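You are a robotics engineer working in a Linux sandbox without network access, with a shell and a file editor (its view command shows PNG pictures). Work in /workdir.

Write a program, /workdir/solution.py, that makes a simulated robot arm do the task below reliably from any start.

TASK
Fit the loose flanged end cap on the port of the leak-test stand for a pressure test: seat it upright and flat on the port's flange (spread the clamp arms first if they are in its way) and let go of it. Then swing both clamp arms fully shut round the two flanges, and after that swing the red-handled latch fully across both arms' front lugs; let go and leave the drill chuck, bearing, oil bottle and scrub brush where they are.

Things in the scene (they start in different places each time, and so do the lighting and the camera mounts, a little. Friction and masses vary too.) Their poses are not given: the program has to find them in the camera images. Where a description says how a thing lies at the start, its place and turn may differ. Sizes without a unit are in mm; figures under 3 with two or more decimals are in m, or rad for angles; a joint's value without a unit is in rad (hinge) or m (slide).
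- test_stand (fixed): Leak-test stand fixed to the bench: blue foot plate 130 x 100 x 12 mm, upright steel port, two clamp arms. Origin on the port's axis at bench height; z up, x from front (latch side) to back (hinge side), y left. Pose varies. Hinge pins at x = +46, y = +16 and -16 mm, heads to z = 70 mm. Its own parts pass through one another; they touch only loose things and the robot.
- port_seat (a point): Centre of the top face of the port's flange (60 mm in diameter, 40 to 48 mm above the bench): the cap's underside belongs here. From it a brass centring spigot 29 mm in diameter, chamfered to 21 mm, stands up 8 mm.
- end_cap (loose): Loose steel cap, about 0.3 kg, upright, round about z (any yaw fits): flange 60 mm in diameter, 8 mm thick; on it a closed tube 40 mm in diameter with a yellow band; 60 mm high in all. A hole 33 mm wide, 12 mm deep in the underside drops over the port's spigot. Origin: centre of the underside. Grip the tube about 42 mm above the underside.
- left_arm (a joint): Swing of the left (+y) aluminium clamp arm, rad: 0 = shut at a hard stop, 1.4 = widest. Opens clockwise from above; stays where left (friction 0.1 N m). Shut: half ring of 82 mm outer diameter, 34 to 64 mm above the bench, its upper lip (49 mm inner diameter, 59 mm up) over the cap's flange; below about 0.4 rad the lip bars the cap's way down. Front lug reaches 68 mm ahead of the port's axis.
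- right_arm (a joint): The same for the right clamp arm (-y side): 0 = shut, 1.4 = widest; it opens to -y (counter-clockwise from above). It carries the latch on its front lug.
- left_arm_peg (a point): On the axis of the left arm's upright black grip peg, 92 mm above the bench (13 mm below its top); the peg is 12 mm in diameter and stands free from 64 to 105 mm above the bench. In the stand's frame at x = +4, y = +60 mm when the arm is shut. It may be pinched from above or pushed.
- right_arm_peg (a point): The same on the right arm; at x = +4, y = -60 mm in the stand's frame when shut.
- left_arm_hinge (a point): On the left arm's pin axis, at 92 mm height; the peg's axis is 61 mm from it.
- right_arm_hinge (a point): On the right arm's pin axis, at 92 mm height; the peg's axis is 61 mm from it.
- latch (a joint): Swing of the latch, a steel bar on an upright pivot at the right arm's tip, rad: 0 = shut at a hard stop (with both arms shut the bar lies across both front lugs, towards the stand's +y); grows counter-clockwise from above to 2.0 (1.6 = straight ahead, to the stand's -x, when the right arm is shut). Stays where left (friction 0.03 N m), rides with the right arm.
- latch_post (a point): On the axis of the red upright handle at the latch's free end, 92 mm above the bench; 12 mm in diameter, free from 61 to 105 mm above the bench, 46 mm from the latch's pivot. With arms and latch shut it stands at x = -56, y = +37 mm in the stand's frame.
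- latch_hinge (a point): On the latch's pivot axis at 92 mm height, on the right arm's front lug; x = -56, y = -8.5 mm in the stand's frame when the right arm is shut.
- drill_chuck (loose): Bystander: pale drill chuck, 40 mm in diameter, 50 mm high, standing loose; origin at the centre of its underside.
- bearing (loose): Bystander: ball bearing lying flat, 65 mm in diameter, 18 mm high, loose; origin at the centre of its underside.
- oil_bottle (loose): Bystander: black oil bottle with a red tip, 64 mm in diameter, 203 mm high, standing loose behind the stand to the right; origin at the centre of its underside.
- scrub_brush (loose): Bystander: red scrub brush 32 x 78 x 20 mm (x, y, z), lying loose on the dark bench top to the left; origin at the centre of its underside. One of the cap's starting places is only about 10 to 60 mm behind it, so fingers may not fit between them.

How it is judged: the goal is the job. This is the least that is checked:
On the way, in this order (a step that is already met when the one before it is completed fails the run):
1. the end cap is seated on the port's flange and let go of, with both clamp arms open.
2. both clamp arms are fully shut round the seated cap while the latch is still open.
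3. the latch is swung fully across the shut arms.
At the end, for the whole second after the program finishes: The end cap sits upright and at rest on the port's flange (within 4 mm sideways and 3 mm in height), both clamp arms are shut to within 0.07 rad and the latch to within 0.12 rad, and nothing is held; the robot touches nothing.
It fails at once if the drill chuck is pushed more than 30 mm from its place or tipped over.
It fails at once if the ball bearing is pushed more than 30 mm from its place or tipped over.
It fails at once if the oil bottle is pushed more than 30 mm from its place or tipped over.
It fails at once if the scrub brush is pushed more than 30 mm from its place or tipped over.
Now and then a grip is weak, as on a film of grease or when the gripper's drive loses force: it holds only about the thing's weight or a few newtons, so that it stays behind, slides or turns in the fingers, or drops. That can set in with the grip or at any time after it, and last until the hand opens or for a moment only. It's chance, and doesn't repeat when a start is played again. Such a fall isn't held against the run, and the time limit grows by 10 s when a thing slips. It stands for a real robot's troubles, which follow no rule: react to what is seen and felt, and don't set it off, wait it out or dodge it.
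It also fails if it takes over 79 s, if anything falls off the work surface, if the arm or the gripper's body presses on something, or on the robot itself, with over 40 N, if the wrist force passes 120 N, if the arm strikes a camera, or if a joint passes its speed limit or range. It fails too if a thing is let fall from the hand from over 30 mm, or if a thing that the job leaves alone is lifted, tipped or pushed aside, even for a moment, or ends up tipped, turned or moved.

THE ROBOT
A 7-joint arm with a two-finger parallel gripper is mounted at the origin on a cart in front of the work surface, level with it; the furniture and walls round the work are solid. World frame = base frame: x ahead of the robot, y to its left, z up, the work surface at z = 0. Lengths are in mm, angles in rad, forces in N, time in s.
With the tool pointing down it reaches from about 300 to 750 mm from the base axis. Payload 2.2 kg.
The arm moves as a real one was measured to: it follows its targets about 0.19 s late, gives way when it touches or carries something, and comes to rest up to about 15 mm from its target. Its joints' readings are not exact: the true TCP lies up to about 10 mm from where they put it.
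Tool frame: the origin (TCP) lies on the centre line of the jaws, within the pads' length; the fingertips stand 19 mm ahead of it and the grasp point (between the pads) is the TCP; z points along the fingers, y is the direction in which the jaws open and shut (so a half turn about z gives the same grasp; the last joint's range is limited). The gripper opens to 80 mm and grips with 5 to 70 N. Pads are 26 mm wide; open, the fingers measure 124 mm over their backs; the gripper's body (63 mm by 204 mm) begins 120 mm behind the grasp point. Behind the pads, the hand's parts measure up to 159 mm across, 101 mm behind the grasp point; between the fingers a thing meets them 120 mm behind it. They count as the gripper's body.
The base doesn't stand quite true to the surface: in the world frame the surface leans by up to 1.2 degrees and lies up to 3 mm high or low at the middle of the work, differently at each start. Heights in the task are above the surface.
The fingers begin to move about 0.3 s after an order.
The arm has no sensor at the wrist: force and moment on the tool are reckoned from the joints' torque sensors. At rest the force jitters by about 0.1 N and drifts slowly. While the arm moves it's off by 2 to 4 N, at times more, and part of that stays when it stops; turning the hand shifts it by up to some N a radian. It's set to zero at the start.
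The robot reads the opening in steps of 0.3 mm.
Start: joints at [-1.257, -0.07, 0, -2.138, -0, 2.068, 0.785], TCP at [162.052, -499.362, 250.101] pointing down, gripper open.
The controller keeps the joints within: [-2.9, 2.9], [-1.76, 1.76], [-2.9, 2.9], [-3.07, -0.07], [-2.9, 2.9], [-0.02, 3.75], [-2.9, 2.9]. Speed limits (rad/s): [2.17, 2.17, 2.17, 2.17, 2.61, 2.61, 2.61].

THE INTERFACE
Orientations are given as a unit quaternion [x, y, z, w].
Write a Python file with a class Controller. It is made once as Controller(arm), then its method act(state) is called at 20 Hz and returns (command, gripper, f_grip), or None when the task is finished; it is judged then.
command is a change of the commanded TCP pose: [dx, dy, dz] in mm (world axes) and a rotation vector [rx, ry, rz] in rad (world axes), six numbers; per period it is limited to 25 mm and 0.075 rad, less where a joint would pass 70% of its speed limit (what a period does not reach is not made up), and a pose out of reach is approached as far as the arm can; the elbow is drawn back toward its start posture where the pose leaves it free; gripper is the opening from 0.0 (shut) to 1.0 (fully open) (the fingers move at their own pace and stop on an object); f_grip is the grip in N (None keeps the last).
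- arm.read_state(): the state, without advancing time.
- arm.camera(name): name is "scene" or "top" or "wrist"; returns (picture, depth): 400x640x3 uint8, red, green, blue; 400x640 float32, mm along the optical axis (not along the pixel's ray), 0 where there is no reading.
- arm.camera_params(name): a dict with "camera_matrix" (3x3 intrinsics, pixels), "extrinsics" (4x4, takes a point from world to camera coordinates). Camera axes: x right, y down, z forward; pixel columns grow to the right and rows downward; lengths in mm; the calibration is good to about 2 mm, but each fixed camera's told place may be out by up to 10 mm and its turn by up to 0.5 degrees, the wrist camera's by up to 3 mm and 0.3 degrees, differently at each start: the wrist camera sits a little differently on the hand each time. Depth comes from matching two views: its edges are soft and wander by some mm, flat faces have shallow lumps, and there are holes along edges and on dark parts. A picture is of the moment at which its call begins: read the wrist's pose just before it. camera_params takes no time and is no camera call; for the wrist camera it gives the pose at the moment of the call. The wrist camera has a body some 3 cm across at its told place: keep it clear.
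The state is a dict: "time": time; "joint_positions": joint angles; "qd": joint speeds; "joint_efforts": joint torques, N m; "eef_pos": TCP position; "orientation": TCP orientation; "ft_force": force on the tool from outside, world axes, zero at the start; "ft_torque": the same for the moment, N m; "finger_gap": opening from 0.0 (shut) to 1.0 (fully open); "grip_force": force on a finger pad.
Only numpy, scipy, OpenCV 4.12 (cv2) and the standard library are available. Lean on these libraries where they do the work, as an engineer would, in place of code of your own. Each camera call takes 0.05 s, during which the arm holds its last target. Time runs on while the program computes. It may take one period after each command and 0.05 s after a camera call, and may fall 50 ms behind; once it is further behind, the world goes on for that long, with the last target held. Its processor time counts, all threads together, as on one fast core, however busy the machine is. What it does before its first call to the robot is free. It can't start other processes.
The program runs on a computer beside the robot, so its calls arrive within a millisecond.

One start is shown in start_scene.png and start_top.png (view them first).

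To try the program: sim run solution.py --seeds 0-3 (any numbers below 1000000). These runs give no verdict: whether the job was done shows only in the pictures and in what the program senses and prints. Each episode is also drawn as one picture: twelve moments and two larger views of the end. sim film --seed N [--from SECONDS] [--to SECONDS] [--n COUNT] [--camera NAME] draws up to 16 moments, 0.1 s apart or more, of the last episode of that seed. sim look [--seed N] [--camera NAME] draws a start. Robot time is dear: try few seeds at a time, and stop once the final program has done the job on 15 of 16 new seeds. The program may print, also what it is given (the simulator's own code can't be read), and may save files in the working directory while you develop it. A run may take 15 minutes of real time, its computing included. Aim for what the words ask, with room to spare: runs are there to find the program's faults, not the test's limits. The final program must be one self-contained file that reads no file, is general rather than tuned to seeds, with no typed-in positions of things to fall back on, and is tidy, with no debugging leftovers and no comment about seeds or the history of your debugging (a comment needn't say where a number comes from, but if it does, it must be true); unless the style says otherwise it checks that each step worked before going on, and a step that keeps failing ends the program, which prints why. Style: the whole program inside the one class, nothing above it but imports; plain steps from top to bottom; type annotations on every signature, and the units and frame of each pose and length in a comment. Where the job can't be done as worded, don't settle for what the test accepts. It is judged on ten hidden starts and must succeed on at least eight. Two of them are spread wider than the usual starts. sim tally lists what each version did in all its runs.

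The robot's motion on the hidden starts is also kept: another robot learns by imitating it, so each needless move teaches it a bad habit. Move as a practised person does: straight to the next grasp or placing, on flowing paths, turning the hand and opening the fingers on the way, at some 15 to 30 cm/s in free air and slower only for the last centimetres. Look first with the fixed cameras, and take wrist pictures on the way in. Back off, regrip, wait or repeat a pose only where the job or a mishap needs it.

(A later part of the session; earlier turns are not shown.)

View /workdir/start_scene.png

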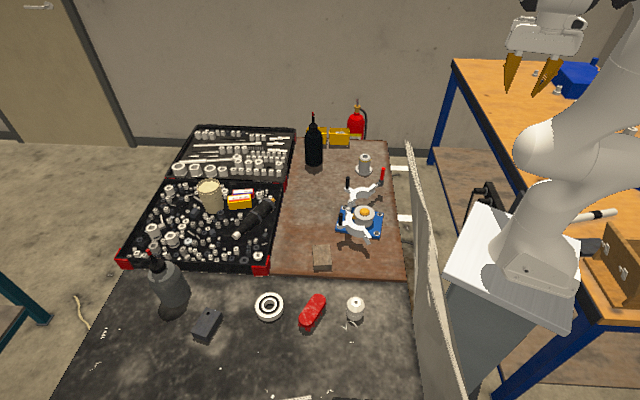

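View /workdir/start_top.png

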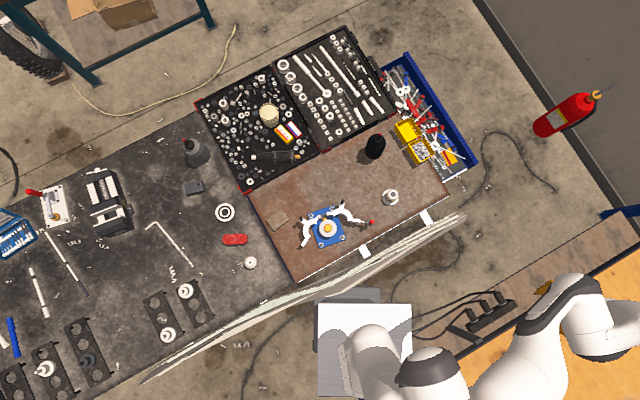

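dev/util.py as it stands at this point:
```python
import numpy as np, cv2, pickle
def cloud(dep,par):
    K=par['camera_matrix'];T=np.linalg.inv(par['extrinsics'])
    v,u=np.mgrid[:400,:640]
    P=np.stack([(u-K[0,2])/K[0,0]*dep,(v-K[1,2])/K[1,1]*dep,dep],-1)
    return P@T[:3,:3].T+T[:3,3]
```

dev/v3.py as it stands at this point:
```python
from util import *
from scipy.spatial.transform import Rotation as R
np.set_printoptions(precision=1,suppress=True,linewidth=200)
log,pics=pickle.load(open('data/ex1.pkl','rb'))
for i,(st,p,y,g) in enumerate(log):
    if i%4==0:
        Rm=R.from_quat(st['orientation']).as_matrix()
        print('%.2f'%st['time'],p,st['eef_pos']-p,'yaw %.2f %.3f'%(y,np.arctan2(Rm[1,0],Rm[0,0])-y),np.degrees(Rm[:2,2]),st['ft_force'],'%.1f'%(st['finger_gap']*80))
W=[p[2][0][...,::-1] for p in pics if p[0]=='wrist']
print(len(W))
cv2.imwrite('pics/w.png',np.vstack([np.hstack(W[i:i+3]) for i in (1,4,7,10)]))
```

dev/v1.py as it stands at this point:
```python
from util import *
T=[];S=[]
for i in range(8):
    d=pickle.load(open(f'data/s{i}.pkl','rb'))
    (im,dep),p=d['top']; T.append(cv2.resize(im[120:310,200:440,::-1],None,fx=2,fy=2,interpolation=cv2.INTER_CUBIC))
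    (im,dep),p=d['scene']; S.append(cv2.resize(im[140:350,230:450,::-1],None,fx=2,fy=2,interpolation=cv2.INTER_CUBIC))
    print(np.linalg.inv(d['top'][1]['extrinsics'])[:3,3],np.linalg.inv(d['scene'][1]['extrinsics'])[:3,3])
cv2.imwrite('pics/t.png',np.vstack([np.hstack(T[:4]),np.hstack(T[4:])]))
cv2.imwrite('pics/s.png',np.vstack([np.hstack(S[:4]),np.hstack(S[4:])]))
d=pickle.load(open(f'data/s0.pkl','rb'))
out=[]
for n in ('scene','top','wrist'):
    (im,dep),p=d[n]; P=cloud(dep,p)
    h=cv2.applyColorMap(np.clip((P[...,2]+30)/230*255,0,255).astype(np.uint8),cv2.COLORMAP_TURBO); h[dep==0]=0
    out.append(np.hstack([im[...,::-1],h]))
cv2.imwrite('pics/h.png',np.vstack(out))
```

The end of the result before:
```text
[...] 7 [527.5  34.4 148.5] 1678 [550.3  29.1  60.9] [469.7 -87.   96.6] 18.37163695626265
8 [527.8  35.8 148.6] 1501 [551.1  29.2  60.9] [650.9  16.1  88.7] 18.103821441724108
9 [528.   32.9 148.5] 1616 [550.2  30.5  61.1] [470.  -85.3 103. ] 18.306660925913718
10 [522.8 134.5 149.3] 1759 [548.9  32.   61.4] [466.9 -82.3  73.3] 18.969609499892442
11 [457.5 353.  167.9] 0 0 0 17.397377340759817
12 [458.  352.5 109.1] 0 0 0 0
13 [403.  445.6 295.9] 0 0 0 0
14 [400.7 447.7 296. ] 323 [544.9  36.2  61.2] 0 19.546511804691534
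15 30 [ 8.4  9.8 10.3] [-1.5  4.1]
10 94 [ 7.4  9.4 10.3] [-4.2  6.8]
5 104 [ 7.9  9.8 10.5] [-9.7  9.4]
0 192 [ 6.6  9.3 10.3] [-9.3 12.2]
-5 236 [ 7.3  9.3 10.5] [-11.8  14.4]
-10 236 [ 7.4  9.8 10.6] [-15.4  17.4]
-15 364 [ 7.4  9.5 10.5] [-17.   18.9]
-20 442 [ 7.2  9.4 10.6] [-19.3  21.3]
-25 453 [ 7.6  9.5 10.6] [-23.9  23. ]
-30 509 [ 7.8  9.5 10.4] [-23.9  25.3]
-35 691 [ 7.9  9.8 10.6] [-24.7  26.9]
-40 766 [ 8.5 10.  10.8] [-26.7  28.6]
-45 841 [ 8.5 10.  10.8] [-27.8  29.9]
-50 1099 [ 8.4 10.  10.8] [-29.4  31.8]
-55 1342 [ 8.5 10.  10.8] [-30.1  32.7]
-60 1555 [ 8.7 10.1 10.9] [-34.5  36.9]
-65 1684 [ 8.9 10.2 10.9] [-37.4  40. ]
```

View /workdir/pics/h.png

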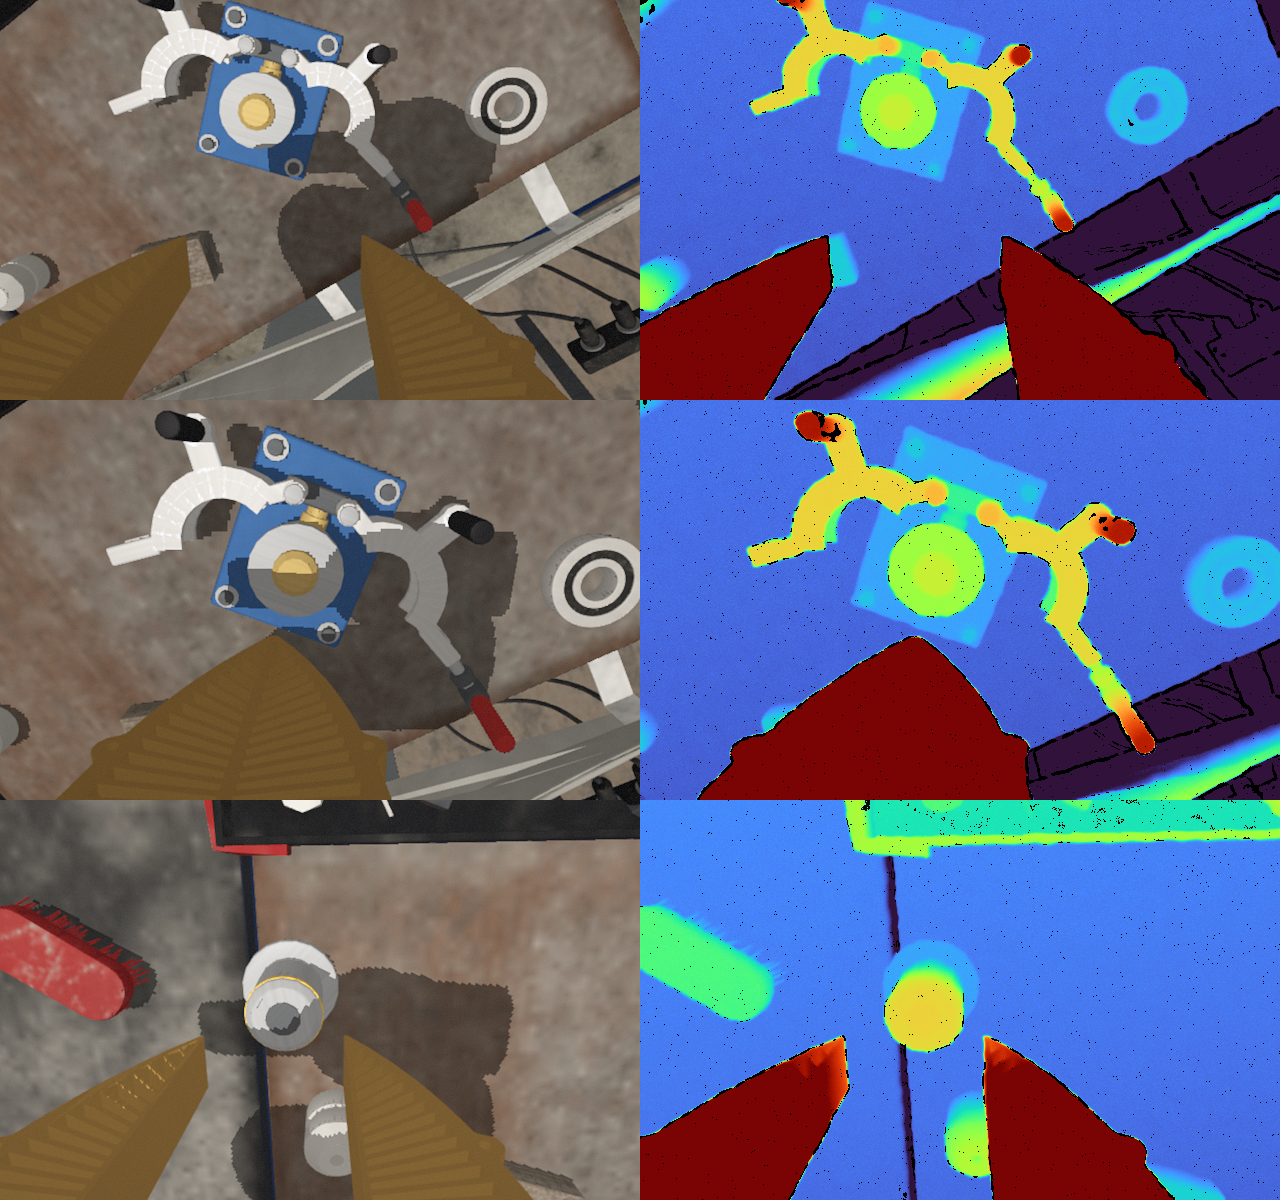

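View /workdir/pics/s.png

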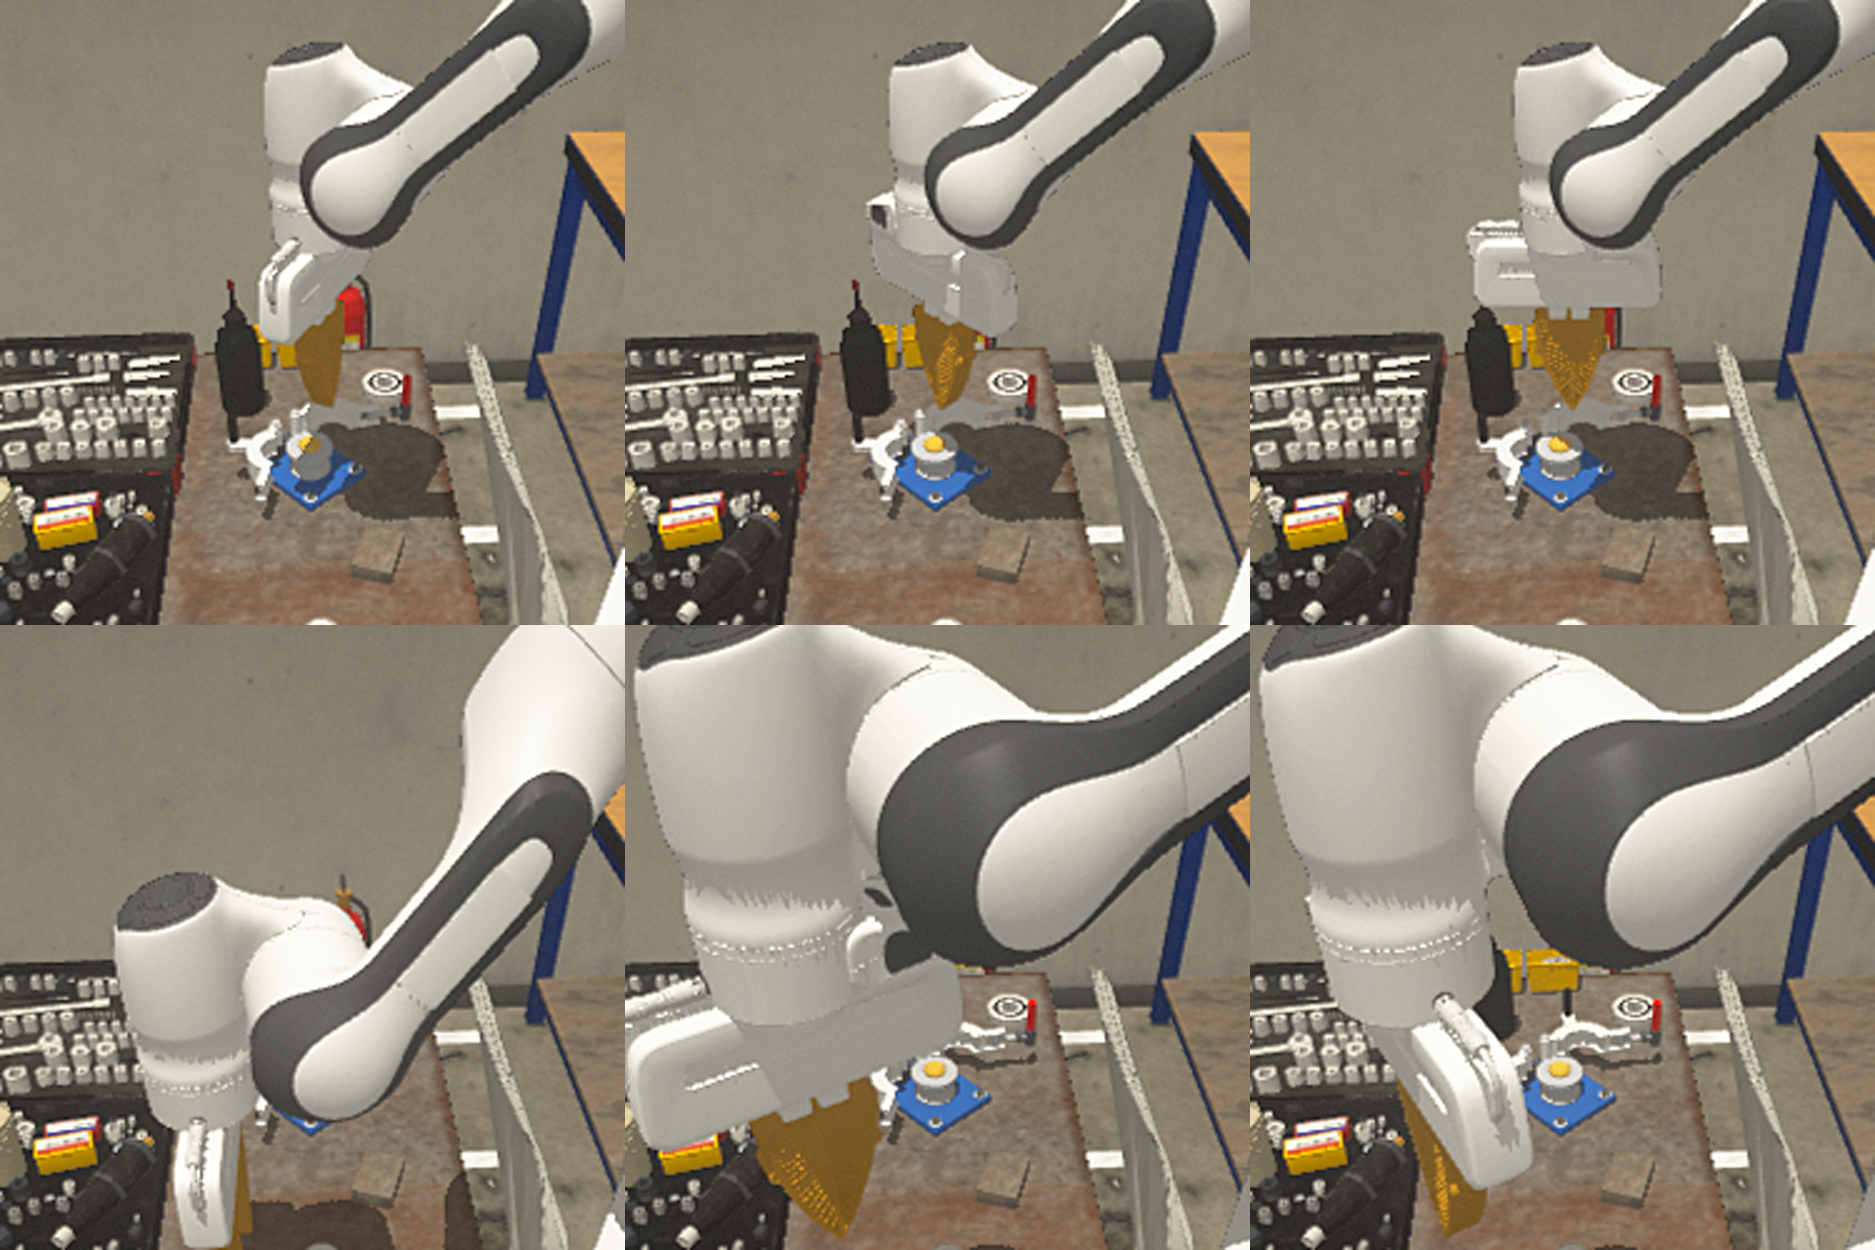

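```bash
cd /workdir; cat > dev/v5.py <<'E'
from util import *
from scipy.optimize import least_squares
np.set_printoptions(precision=2,suppress=True,linewidth=200)
log,pics=pickle.load(open('data/ex1.pkl','rb'))
W=[p for p in pics if p[0]=='wrist']
n,st,(im,dep),p=W[7];P=cloud(dep,p)[dep>0];c=im[dep>0]
hsv=cv2.cvtColor(c[None],cv2.COLOR_RGB2HSV)[0]
near=np.hypot(P[:,0]-550,P[:,1]-29)
fl=P[(near<28)&(near>18)]; z0=np.median(fl[:,2])-48; P[:,2]-=z0; print('z0',z0)
m=(near<34)&(abs(P[:,2]-48)<2); (cx,cy),r=cv2.minEnclosingCircle(P[m,:2].astype(np.float32)); print(cx,cy,r,P[(near<20)&(P[:,2]>54)].mean(0))
b=(hsv[:,0]>95)&(hsv[:,0]<120)&(hsv[:,1]>100)&(near<110)&(abs(P[:,2]-12)<4)
rect=cv2.minAreaRect(P[b,:2].astype(np.float32));print(rect)
psi=np.radians(rect[2]-90)
def rot(a): return np.array([[np.cos(a),-np.sin(a)],[np.sin(a),np.cos(a)]])
S=(P[:,:2]-[cx,cy])@rot(psi); print('plate',(np.array(rect[0])-[cx,cy])@rot(psi))
out=[]
for sg in (1,-1):
    h=np.array([46,16*sg]); pin=S[(np.linalg.norm(S-h,axis=1)<10)&(P[:,2]>68)].mean(0)
    pg=S[(abs(np.linalg.norm(S-h,axis=1)-61)<12)&(P[:,2]>101)&(P[:,2]<110)&(S[:,1]*sg>30)].mean(0)
    v=(pg-h)*[1,sg];a=np.arctan2(44,-42)-np.arctan2(v[1],v[0]);print(pin,pg,np.linalg.norm(v),a)
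    A=(((S-h)*[1,sg])@rot(-a))+[46,16]
    I=np.zeros((600,900,3),np.uint8);o=np.argsort(P[:,2]);col=cv2.applyColorMap(np.clip((P[:,2]-30)/80*255,0,255).astype(np.uint8)[None],cv2.COLORMAP_TURBO)[0]
    for k in o:
        if 30<P[k,2]<110: cv2.circle(I,(int((A[k,0]+120)*5),int((80-A[k,1])*5)),2,col[k].tolist(),-1)
    for x in range(-120,60,10): cv2.line(I,((x+120)*5,0),((x+120)*5,600),(90,90,90));cv2.putText(I,str(x),((x+120)*5,12),0,.4,(255,255,255))
    for y in range(-40,80,10): cv2.line(I,(0,(80-y)*5),(900,(80-y)*5),(90,90,90));cv2.putText(I,str(y),(0,(80-y)*5),0,.4,(255,255,255))
    out.append(I)
cv2.imwrite('pics/h.png',np.vstack(out))
# lag model
from scipy.spatial.transform import Rotation as R
t=np.array([l[0]['time'] for l in log]);X=np.array([l[0]['eef_pos'] for l in log]);U=np.array([l[1] for l in log])
for i in range(len(t)):
    if 5<t[i]<6.2: print(round(t[i],2),U[i,2].round(1),X[i,2].round(1))
from scipy.signal import lfilter
tt=np.arange(0,t[-1],.005);idx=np.searchsorted(t,tt+1e-6)-1
for ax in range(3):
  def res(q):
    u=U[idx,ax]-U[0,ax];y=u
    for tau in q[1:3]:
        a=np.exp(-.005/max(tau,1e-3));y=lfilter([1-a],[1,-a],y)
    e=np.interp(t-q[0],tt,y)+U[0,ax]-X[:,ax]
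    return np.diff(e)
  s=least_squares(res,[.05,.1,.03],x_scale=.01,diff_step=.02);print(ax,s.x.round(3).tolist(),np.std(s.fun))
E
python3 dev/v5.py
```

View /workdir/pics/h.png

```text
z0 148.03813684442702
537.3311157226562 30.727645874023438 30.495981216430664 [538.92  28.93  71.13]
((0.0, 0.0), (0.0, 0.0), 0.0)
plate [  30.73 -537.33]
[nan nan] [nan nan] nan nan
/workdir/dev/v5.py:18: RuntimeWarning: Mean of empty slice.
  h=np.array([46,16*sg]); pin=S[(np.linalg.norm(S-h,axis=1)<10)&(P[:,2]>68)].mean(0)
numpy/_core/_methods.py:136: RuntimeWarning: invalid value encountered in divide
  ret = um.true_divide(
/workdir/dev/v5.py:19: RuntimeWarning: Mean of empty slice.
  pg=S[(abs(np.linalg.norm(S-h,axis=1)-61)<12)&(P[:,2]>101)&(P[:,2]<110)&(S[:,1]*sg>30)].mean(0)
Traceback (most recent call last):
  File "/workdir/dev/v5.py", line 24, in <module>
    if 30<P[k,2]<110: cv2.circle(I,(int((A[k,0]+120)*5),int((80-A[k,1])*5)),2,col[k].tolist(),-1)
                                    ~~~^^^^^^^^^^^^^^^^
ValueError: cannot convert float NaN to integer
```

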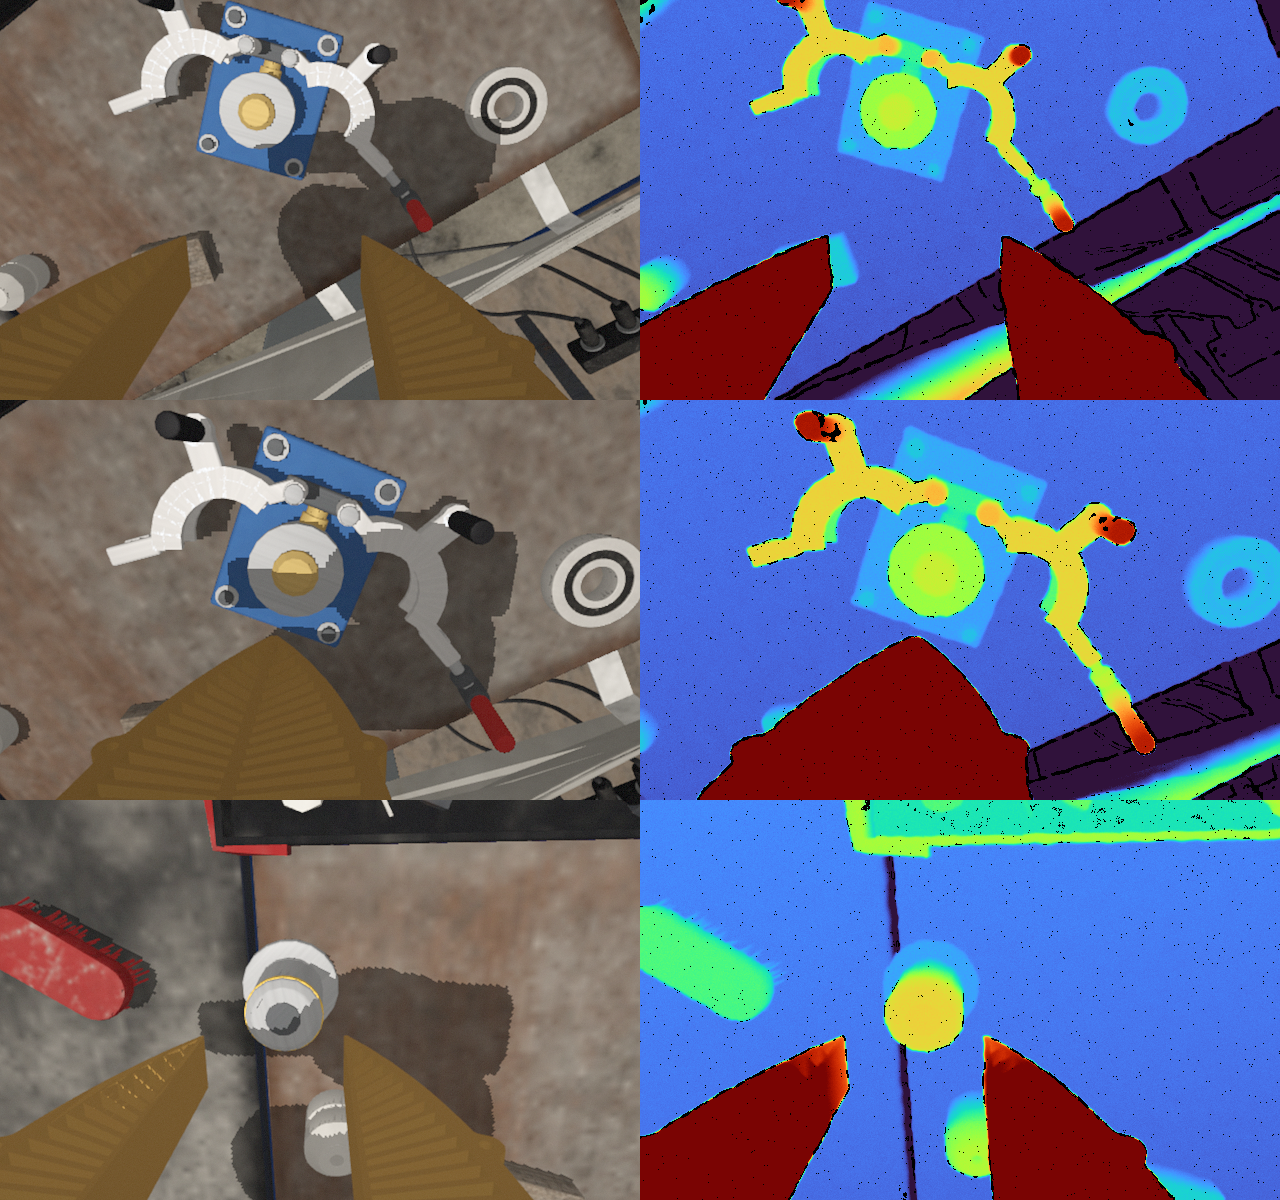

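```bash
cd /workdir; sed -i 's/P=cloud(dep,p)\[dep>0\];c=im\[dep>0\]/P=cloud(dep,p);k=(dep>0)\&(P[...,2]<118);P=P[k];c=im[k]/' dev/v5.py; python3 dev/v5.py
```

View /workdir/pics/h.png

```text
z0 6.173170637990296
549.0121459960938 29.157793045043945 29.73273468017578 [549.59  29.06  55.84]
((559.2325439453125, 25.993423461914062), (99.7502212524414, 129.7950897216797), 69.41841125488281)
plate [10.68  0.63]
[46.09 15.69] [56.87 74.4 ] 59.40421023355608 0.9461485302696977
[ 46.22 -15.83] [ 64.16 -73.05] 59.8653109691756 1.0703196024202646
5.05 225.4 228.1
5.1 221.7 228.0
5.15 217.0 227.8
5.2 211.2 227.2
5.25 204.6 226.2
5.3 197.5 224.5
5.35 190.0 221.9
5.4 182.5 218.1
5.45 175.4 213.0
5.5 168.8 206.6
5.55 163.0 199.4
5.6 158.3 191.7
5.65 154.6 183.8
5.7 152.1 176.2
5.75 150.7 169.1
5.8 150.1 163.0
5.85 150.0 157.8
5.9 150.0 153.9
5.95 150.0 151.2
6.0 150.0 149.7
6.05 150.0 149.0
6.1 150.0 149.0
6.15 150.0 149.0
0 [0.064, 0.073, 0.072] 0.27659689075626215
1 [0.077, 0.069, 0.069] 0.21378454506862013
2 [0.247, 0.005, 0.005] 0.20110441664253698
```

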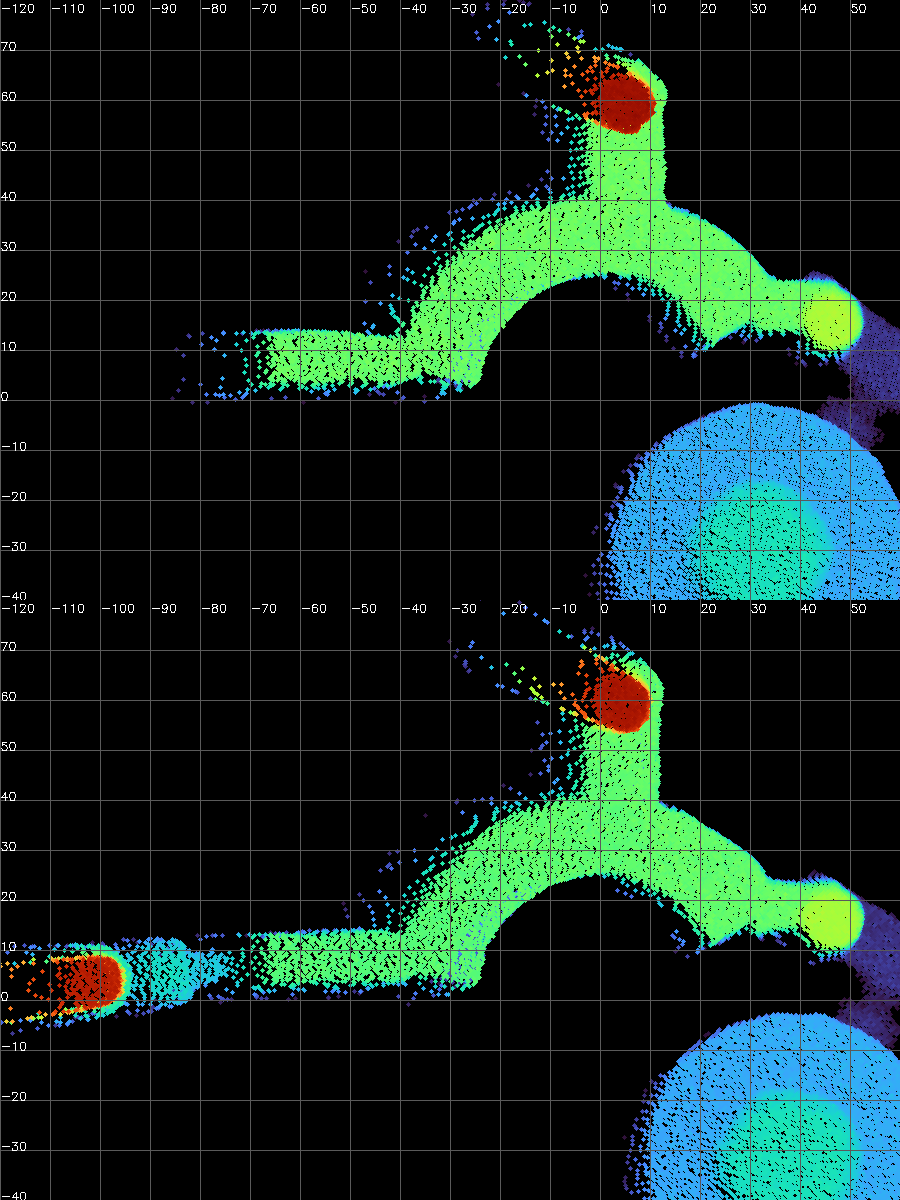

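```bash
cd /workdir; cat > dev/v6.py <<'E'
from util import *
from scipy import ndimage
from scipy.spatial import cKDTree
np.set_printoptions(precision=1,suppress=True,linewidth=200)
tiles=[]
for i in range(8):
    d=pickle.load(open(f'data/s{i}.pkl','rb'));row=[]
    for n in ('top','scene'):
        (im,dep),p=d[n];P=cloud(dep,p);r=np.hypot(P[...,0],P[...,1])
        ok=(dep>0)&(r>300)&(r<800)&(P[...,0]>200)&(abs(P[...,2])<25)
        Q=P[ok];A=np.c_[Q[:,:2],np.ones(len(Q))];k=np.ones(len(Q),bool)
        for th in (10,6,4,3): c=np.linalg.lstsq(A[k],Q[k,2],rcond=None)[0];k=abs(A@c-Q[:,2])<th
        H=P[...,2]-P[...,0]*c[0]-P[...,1]*c[1]-c[2]
        hsv=cv2.cvtColor(im,cv2.COLOR_RGB2HSV)
        ok=(dep>0)&(r>250)&(r<850)&(H>-20)
        tree=cKDTree(P[ok][:,:2]);Ho=H[ok];ho=hsv[ok];Po=P[ok]
        lab,N=ndimage.label(ok&(H>42)&(H<75))
        print(i,n,np.degrees(c[:2]),'sd',np.std((A@c-Q[:,2])[k]).round(1))
        for l in range(1,N+1):
            m=lab==l
            if m.sum()<25 or m.sum()>500: continue
            top=np.percentile(H[m],80);cc=P[m&(H>top-4)][:,:2].mean(0)
            idx=np.array(tree.query_ball_point(cc,55));dd=np.linalg.norm(Po[idx,:2]-cc,axis=1)
            prof=[np.median(Ho[idx][(dd>=a)&(dd<b)]) if ((dd>=a)&(dd<b)).any() else -1 for a,b in ((0,8),(8,14),(14,19),(23,29),(33,40),(40,55))]
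            if prof[-1]>15: continue
            v=[np.median(ho[idx][(dd>=a)&(dd<b),2]) if ((dd>=a)&(dd<b)).any() else -1 for a,b in ((0,7),(10,17),(23,29),(35,45))]
            y=((ho[idx,0]>14)&(ho[idx,0]<32)&(ho[idx,1]>70)&(ho[idx,2]>110)&(dd<30)&(Ho[idx]>25)).sum()
            print('    ',cc,m.sum(),'top',top.round(1),np.array(prof),np.array(v),y)
        if n=='top':
            m=ok&(H>120)&(H<215)&(P[...,0]>550)&(P[...,1]<100)&(P[...,1]>-300)
            s=ok&(hsv[...,0]>15)&(hsv[...,0]<32)&(hsv[...,1]>90)&(H>45)&(H<65)&(P[...,0]<650)&(abs(P[...,1])<200)
            print('  bottle',np.median(P[m],0),H[m].max(),'spigot',np.median(P[s],0))
E
python3 dev/v6.py 2>&1
```

```text
0 top [-0.   0.7] sd 1.7
     [682.4 -39.9] 50 top 69.5 [90.2 88.9 90.4 29.6  2.   0.7] [ 22.  24.  43. 126.] 0
     [595.2  82.2] 185 top 64.2 [53.8 46.1 49.3 26.3 15.6 10.1] [192.  253.  220.5 143. ] 0
     [556.7 -36.1] 206 top 62.5 [33.  47.3 38.9 25.1 12.1  6.4] [238. 250. 237. 147.] 0
     [548.3  39.2] 161 top 52.0 [54.7 51.6 46.8 41.1 14.6 13.2] [253. 240. 237. 209.] 52
     [468.3 358.1] 97 top 61.4 [62.4 59.3 52.3  6.9  0.5  0.4] [111.  253.  218.5 132. ] 14
     [398.1 288.4] 59 top 49.3 [42.5 48.3 36.9  4.3  1.   1. ] [255.  237.5 138.5 146. ] 0
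     [198.4 600.2] 164 top 65.1 [80.8 69.4 57.2 41.  31.4  3.5] [245. 245.  87. 106.] 0
     [ 61.5 644.8] 231 top 63.8 [83.3 72.2 59.8 43.3 22.9  5.1] [230.5 246.   88.  105. ] 0
     [-57.4 674.7] 54 top 70.2 [66.1 44.9 45.7 65.4 57.7  1.9] [129. 128. 128.  92.] 0
  bottle [697.4 -46.9 136.5] 180.09320753536701 spigot [548.8  36.7  55.8]
0 scene [-0.3  1.1] sd 1.3
     [ 658.8 -179.9] 57 top 48.8 [28.1 26.4 23.2 29.7  2.8  1.4] [176. 176. 176. 135.] 112
     [679.5 -33.7] 141 top 67.9 [109.5  80.8  82.5  47.    3.4   1. ] [ 47.5  48.   46.  117. ] 0
     [579.7  84. ] 235 top 64.4 [63.4 61.5 37.1 14.4  9.1 11.4] [247. 192. 144. 137.] 0
     [383.7 288.8] 99 top 49.9 [49.8 47.4 23.1  0.6  0.6 -0.2] [243. 218. 135. 138.] 0
     [452.4 358.3] 187 top 61.5 [61.9 60.5 36.2  5.4 -0.1 -0. ] [109. 141. 172. 116.] 26
     [630.6 566.7] 47 top 67.6 [39.8  1.8  0.6 -0.4 -0.5 -0.4] [ 62.   98.5 112.   97.5] 0
1 top [-0.6  0.4] sd 1.6
     [652.7 -10.1] 36 top 66.4 [80.4 67.4 87.9 27.4  1.8  0.3] [ 16.   19.   38.5 134. ] 0
     [588.4  41.1] 190 top 63.1 [22.2 50.9 31.3 29.6 17.2 10.1] [134. 192. 225. 148.] 0
     [539.2 145.9] 183 top 62.6 [61.2 57.6 31.8 31.1 23.8 11.4] [254. 250. 142. 167.] 0
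     [ 543.9 -152.9] 50 top 47.7 [47.4 44.5 21.7  2.5  0.7 -1.3] [255. 232. 160. 159.] 0
     [410.1 213.7] 90 top 63.1 [63.9 60.2 49.3  7.3 -1.8 -1.9] [115. 238. 222. 150.] 12
     [183.4 611.5] 168 top 67.7 [82.4 70.  56.6 39.7 27.8  4. ] [239. 243.  73. 116.] 0
     [ 47.8 655.7] 277 top 61.6 [84.8 71.9 60.3 42.1 27.8  4.4] [221. 243.  86. 115.] 0
     [-55.1 665.3] 38 top 66.9 [67.8 85.5 78.7 77.7  2.8  3.4] [116. 117. 115. 108.] 0
  bottle [673.5 -16.7 126.9] 178.16563873006413 spigot [548.6  90.4  44.8]
1 scene [-0.9  0.2] sd 1.4
     [ 678.  -172.6] 42 top 46.9 [24.9 22.9 19.7 21.2  0.2 -0.5] [179.  178.  177.5 152. ] 107
     [ 556.2 -166.4] 31 top 48.3 [48.  31.2 11.9  1.   1.2  0.4] [243. 158. 158. 158.] 1
     [683.7 -10.5] 77 top 67.9 [61.8 87.9 97.3 83.7 17.5  2.3] [ 20.  21.  23. 125.] 0
     [421.4 199.3] 155 top 62.4 [63.  61.4 38.1  7.4  0.2  0.1] [112.5 196.  169.5 150. ] 29
     [-249.9  -39.1] 32 top 55.6 [ 47.5  33.4  22.7   5.4  -2.  -11.8] [91.5 89.5 88.  98. ] 21
2 top [0.4 1. ] sd 1.6
     [668.8 -13.5] 39 top 67.1 [ 85.1  90.8 102.4  23.6   2.5   0.9] [ 16.5  22.  102.5 123. ] 0
     [ 567.6 -151.1] 63 top 49.5 [47.6 47.9 33.6  2.6  0.3  0.1] [245.5 232.  137.  138. ] 0
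     [541.5 228. ] 173 top 60.6 [43.2 42.8 46.6 32.3 17.1 12.8] [120. 160. 237. 131.] 0
     [512.9 112.2] 166 top 63.3 [50.2 50.9 33.3 14.2 11.2  7.6] [222. 234. 174. 126.] 0
     [506.  183.2] 148 top 52.9 [54.6 51.2 48.8 35.4 13.2 12.8] [254. 230. 229. 127.] 50
     [490.1 469.2] 109 top 61.3 [60.5 59.9 48.2  7.9 -0.3 -0.7] [120.  159.  201.5  72.5] 6
     [196.7 598.3] 139 top 67.7 [79.4 67.5 52.1 36.8 22.6  2.3] [204.  227.5  51.  101. ] 0
     [ 59.2 641.6] 179 top 64.5 [81.8 66.7 52.  39.6 13.6  3.2] [197.5 224.   84.   95. ] 0
     [  4.  573.3] 86 top 69.4 [ 73.1  87.4 131.   72.9  59.1   2.6] [111. 195. 115. 102.] 0
  bottle [680.5 -23.  140.3] 183.18899450798853 spigot [506.8 180.6  63.4]
2 scene [0.3 1.3] sd 1.4
     [ 664.4 -167.7] 54 top 48.7 [29.9 24.  24.4 18.2  1.   0.1] [207. 205. 204. 122.] 111
     [ 559.3 -142.1] 33 top 46.8 [48.  35.1 15.4  0.  -0.3 -0.1] [251.  183.  125.5 124. ] 0
     [669.   -5.1] 118 top 69.1 [103.9  75.2  83.9  34.    1.3  -0.1] [ 22.   21.   21.5 112. ] 2
     [412.   79.9] 52 top 61.6 [54.5  0.8  0.5  0.1  0.3  0.2] [120.5 121.  122.  123. ] 0
     [531.9 240.8] 294 top 64.9 [63.1 53.5 51.1 25.3 11.4 10.7] [233. 169. 125. 127.] 0
     [-254.   -30.4] 106 top 64.5 [68.5 43.9 32.3 14.2 10.2 13.7] [ 76.   70.   68.5 130. ] 70
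     [478.8 481.1] 250 top 61.1 [61.9 60.5 38.5  6.9  0.4 -0. ] [ 97. 158. 156.  65.] 27
3 top [1.1 0. ] sd 1.7
     [653.5  13.9] 38 top 67.6 [ 91.1  83.2 103.4   6.3   1.4   2.4] [ 19.  27. 125. 133.] 0
     [515.5  39.8] 187 top 65.0 [55.9 58.2 47.5 33.7 17.9 10.3] [253. 254. 220. 167.] 0
     [ 522.7 -128.7] 93 top 59.8 [60.6 58.  41.3  5.2 -0.3 -1. ] [105.  201.5 221.5 145. ] 11
     [475.  143.4] 182 top 63.4 [61.2 60.9 46.1 40.8 28.7 13.8] [255.  251.  245.5 219. ] 0
     [480.  486.9] 47 top 47.6 [44.9 45.3 35.  -0.1 -0.8 -0.9] [248. 235.  81.  79.] 0
     [187.  584.1] 140 top 64.9 [77.1 63.3 50.5 37.2 22.8  3.1] [247. 253.  61. 110.] 0
     [ 50.  631.7] 201 top 63.4 [81.9 68.9 57.  40.8 21.2  3.1] [244.5 241.   85.5 106. ] 0
     [-72.8 670.6] 32 top 71.5 [52.  46.5 49.2 42.3  0.7 -0.3] [102. 100. 100.  93.] 0
  bottle [660.    0.4 141.3] 184.5898330205897 spigot [481.4  96.9  52.7]
3 scene [1.3 0.2] sd 1.4
     [ 668.9 -171.2] 51 top 48.0 [23.7 26.6 21.4 21.6  0.5 -0. ] [138. 139. 140. 141.] 118
     [ 523.3 -112. ] 77 top 59.9 [59.5 37.5 15.6  3.2  0.9  0.5] [217.5 107.  152.  145. ] 7
     [659.2  23.3] 126 top 68.2 [86.4 74.5 70.4 41.8  1.8  1.1] [ 21.   20.   23.  130.5] 0
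     [481.3 158.3] 475 top 63.1 [16.6 38.  33.9 30.2 15.3  3.9] [ 97.5 119.  139.  136. ] 0
     [532.6 426.7] 52 top 44.9 [42.6 27.1 14.7  2.   0.9  1.5] [35.5 92.  88.  90. ] 0
     [-253.5  -34.9] 74 top 63.3 [58.2 36.2 25.1  7.5 10.4 10.7] [96. 84. 84. 99.] 13
     [480.1 499. ] 148 top 49.3 [48.9 47.6 26.2  0.7 -0.1  0.2] [253.  231.   72.5  73. ] 0
4 top [-0.4 -0.1] sd 1.7
     [660.6 -31. ] 40 top 68.8 [83.  77.9 80.  20.1  0.1 -2.3] [ 14.5  18.5  88.5 138. ] 0
     [ 604.9 -140.7] 39 top 46.8 [45.6 43.  36.3 -0.5 -1.1 -1.5] [234. 250. 166. 159.] 0
     [575.4 122.3] 184 top 61.3 [53.  53.4 41.3 17.5 16.2 10.3] [252.  253.  236.  176.5] 0
     [542.9   4.5] 193 top 63.3 [45.3 56.1 44.3 28.9 16.7 10.1] [188.  253.  242.5 170. ] 0
     [539.5  70.9] 200 top 53.0 [55.6 52.5 50.  44.3 14.7 14. ] [250.5 238.  255.  238. ] 50
     [450.3 -34. ] 26 top 58.0 [52.9  6.8  2.9  3.5  1.3  1.6] [ 97. 162. 159. 164.] 0
     [339.3 407.3] 98 top 61.3 [60.5 59.  49.1  8.2  1.6 -0. ] [142.5 233.  228.  151. ] 5
     [186.2 598.2] 142 top 62.6 [79.5 66.5 54.8 37.1 11.9  3.6] [211.  228.   50.5 124. ] 0
     [ 47.1 648.4] 232 top 60.0 [82.2 67.7 55.1 44.5 30.1  6.5] [183.5 223.   71.  108. ] 0
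     [-59.8 667. ] 43 top 70.5 [62.2 56.7 72.6 78.1  8.4  6.4] [ 94.   93.   94.5 100. ] 0
  bottle [676.3 -40.7 127.8] 179.47031125518293 spigot [539.8  71.2  47.9]
4 scene [-0.9 -0.2] sd 1.4
     [ 669.6 -169.1] 58 top 49.5 [25.4 29.1 24.  28.  13.3  5.2] [157.5 159.  159.5 160. ] 112
     [674.6 -27. ] 129 top 68.7 [91.3 74.4 76.  37.3  1.8  1.4] [ 44.  43.  41. 139.] 0
     [ 611.7 -133.8] 36 top 48.0 [46.9 37.  23.3  2.3  2.   1.2] [250.  150.  160.5 158. ] 0
     [459.7 -42.7] 39 top 62.8 [54.7  2.6 -0.3 -0.4  0.1 -0.4] [128. 150. 158. 161.] 0
     [581.2 123.4] 238 top 63.2 [35.8 43.5 29.9 39.6 12.6 11.7] [252. 147. 152. 159.] 0
     [-253.1  -34.8] 79 top 62.1 [62.1 44.1 32.  11.5 11.7  8.8] [ 92.   72.5  68.  102.5] 42
     [529.5 430.1] 39 top 44.4 [36.3 23.5 21.9  2.7  2.8  2.8] [107. 103.  94. 103.] 0
     [344.1 409.2] 237 top 60.3 [60.3 59.4 37.9  6.7  0.6  0.2] [119. 175. 195. 139.] 31
     [192.5 583.6] 48 top 60.6 [60.5 44.9 37.2 36.   8.   0.5] [228.  69.  48. 108.] 0
5 top [0.1 1. ] sd 1.7
     [657.6  29.4] 34 top 64.9 [72.5 80.9 89.  75.3  4.1  0.7] [ 11.5  23.   38.  150. ] 0
     [515.8 -26.9] 195 top 63.4 [41.9 37.4 46.8 35.1 17.4 10.5] [182. 239. 242. 175.] 0
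     [399.3 256. ] 49 top 48.8 [41.3 46.5 36.8  3.9  0.5  0.5] [252.5 250.  165.  169. ] 0
     [365.3 449.9] 89 top 61.7 [62.6 59.7 38.5  5.5  0.   0.1] [112. 243. 248. 139.] 15
     [192.3 593.9] 135 top 63.6 [78.8 67.7 51.8 36.4 13.1  3. ] [211. 234.  51. 131.] 0
     [ 55.3 644.8] 194 top 61.9 [84.1 68.3 56.5 41.3 28.2  3.7] [174.  218.   71.  123.5] 0
     [-10.2 585.1] 66 top 68.5 [ 68.4  87.4 104.8  67.5  54.2   2.7] [ 79.5 185.5 109.  115. ] 0
     [-63.3 671.9] 43 top 70.0 [61.6 25.1 59.2 55.5 29.1  1.9] [77.5 76.5 77.  96.5] 0
  bottle [674.3  15.4 127.4] 181.54792659349494 spigot [501.6  39.6  43.7]
5 scene [-0.1  0.9] sd 1.4
     [ 674.9 -176.1] 49 top 48.0 [28.6 24.6 28.9 10.1  1.9  1.3] [148. 146. 147. 187.] 103
     [676.4  32.9] 128 top 69.5 [77.2 69.9 74.8 47.4  0.9 -0. ] [ 20.  18.  23. 175.] 0
     [435.7 -74.9] 41 top 64.0 [57.2  0.5  0.4 -0.   1.1  1.7] [129.  163.  173.  180.5] 5
     [518.8  85.3] 417 top 62.6 [15.3 44.5 35.6 17.2 24.5  7.4] [146. 123. 138. 182.] 0
     [404.9 258.3] 95 top 48.5 [48.3 46.3 22.1  0.6  1.2  0.8] [255. 175. 191. 193.] 2
     [535.7 423.9] 48 top 45.1 [31.4 25.   9.8  1.8  0.2  1. ] [ 87.   95.  112.5 114. ] 0
     [367.8 453. ] 258 top 61.4 [61.7 60.7 42.2  6.8  0.7  0.1] [127. 233. 208. 147.] 32
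6 top [-0.7 -0.1] sd 1.7
     [656.6 -55.4] 36 top 66.2 [85.1 87.2 99.8 51.1  2.9  0.9] [ 45.   45.   51.5 139. ] 0
     [558.2 159.2] 193 top 62.5 [37.3 48.  45.6 21.  11.8  8.1] [194. 226. 164. 146.] 0
     [ 584.9 -149.1] 46 top 48.7 [48.3 45.8 28.5  2.6 -0.2 -0.8] [240.  214.5 148.  146. ] 0
     [549.3  32.7] 194 top 62.9 [39.9 53.2 54.  35.3 15.8  9.5] [199.5 244.  200.  151. ] 0
     [521.6  91.7] 168 top 51.7 [52.6 51.1 48.6 38.8 14.7 13.2] [243.  224.  249.  199.5] 45
     [418.4 446.6] 94 top 60.8 [60.7 59.7 45.5  6.3  0.7  0.1] [146.  228.  219.5 106. ] 10
     [189.  591.3] 144 top 63.9 [79.7 68.5 54.6 38.1 24.   2.7] [172. 188.  49. 108.] 0
     [ 50.2 637.8] 198 top 60.6 [77.2 65.8 53.4 42.3 28.   3.7] [154.5 201.   65.5  99. ] 0
     [-23.2 593.8] 66 top 67.9 [64.8 79.6 71.1 78.9  4.4  2.7] [ 99.  119.5 176.   98. ] 0
  bottle [673.9 -48.5 138.6] 178.6404206243658 spigot [523.6  93.4  56.4]
6 scene [-0.7  0.2] sd 1.4
     [ 681.7 -167.3] 45 top 46.8 [24.8 25.9 15.6 17.6 10.2  2. ] [179. 178. 177. 159.] 100
     [675.  -25.4] 120 top 69.0 [59.1 81.6 79.3 42.4  1.1  1. ] [ 44.  44.  41. 131.] 0
     [ 591.9 -141.8] 28 top 47.5 [46.9 38.6 19.9  0.2  1.3  1.7] [249.  164.5 158.  159. ] 0
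     [473.6 -27.6] 45 top 63.0 [57.9  5.1  1.7  1.   0.9  0.6] [151. 130. 157. 156.] 0
     [566.2 169.2] 248 top 64.0 [63.3 46.1 50.4 16.   7.2  2.3] [254. 146. 159. 157.] 0
     [529.2 104.8] 187 top 52.6 [55.5 52.3 48.3 34.8 12.1 13.9] [250.  236.  168.  198.5] 48
     [427.1 457.5] 241 top 60.4 [61.  59.1 40.3  6.4  0.   0.1] [115. 219. 211.  97.] 33
7 top [0.9 1. ] sd 1.7
     [ 668.3 -172.1] 42 top 48.6 [34.7 22.5 29.1 23.7 12.1  3.3] [108. 155. 156. 158.] 38
     [644.3 -13.5] 33 top 68.6 [75.1 88.9 62.4 26.2  2.6  1.3] [ 14.  23.  65. 146.] 0
     [546.8 117.3] 186 top 64.3 [59.9 48.8 48.1 36.6 24.5 13.9] [255.  254.5 228.  197.5] 0
     [546.8   4.5] 211 top 65.3 [50.6 57.4 55.  34.  20.3  9. ] [142.  210.  236.5 177.5] 0
     [513.1 -97. ] 95 top 61.4 [62.  58.1 46.6  7.5  0.9  0. ] [120.  223.  220.5 161. ] 7
     [507.  485.2] 60 top 49.2 [45.7 45.1 27.5  2.5  0.3 -0.4] [255.  243.   98.5  90.5] 0
     [454.8 -44.7] 25 top 64.9 [56.7  5.1  2.4  2.6  0.1  0.2] [ 88. 138. 149. 158.] 0
     [188.2 591.1] 161 top 65.9 [79.3 69.8 55.5 39.6 17.9  3.6] [227.5 239.5  55.5 121. ] 0
     [ 52.9 642.3] 213 top 61.1 [81.7 68.4 55.  42.8 31.8  4.2] [211.  215.5  74.  101. ] 0
     [-55.4 655.6] 54 top 65.3 [69.2 64.8 71.9 62.7  1.3  2.2] [93. 93. 91. 93.] 0
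  bottle [660.8 -25.5 137.6] 179.41556591914198 spigot [524.2  67.1  54.6]
7 scene [0.3 1.1] sd 1.4
     [ 658.2 -172.5] 42 top 47.1 [26.5 25.2 15.2 19.6  0.4 -0. ] [141.5 143.  144.  164. ] 108
     [648.5 -12. ] 123 top 68.1 [99.5 80.8 76.  33.6  3.   1.4] [ 41.  40.  40. 141.] 0
     [499. -90.] 90 top 60.2 [61.1 50.2 45.6 22.4  5.   1.6] [189. 106. 181. 174.] 15
     [529.8 123.9] 455 top 61.7 [ 7.2 37.7 48.8 43.  31.5 12. ] [106.  120.5 164.  161. ] 0
     [-255.6  -35. ] 171 top 66.5 [73.4 65.9 39.2 18.5  4.  10.6] [ 82.   82.   82.5 100. ] 45
     [521.4 431.6] 28 top 44.0 [24.9 21.4  6.6  3.6  1.3  1.8] [ 96.   93.5  97.  100. ] 0
     [500.1 489.2] 150 top 49.7 [49.  48.  28.7  0.   0.1 -0.1] [255. 249. 113.  92.] 0
```

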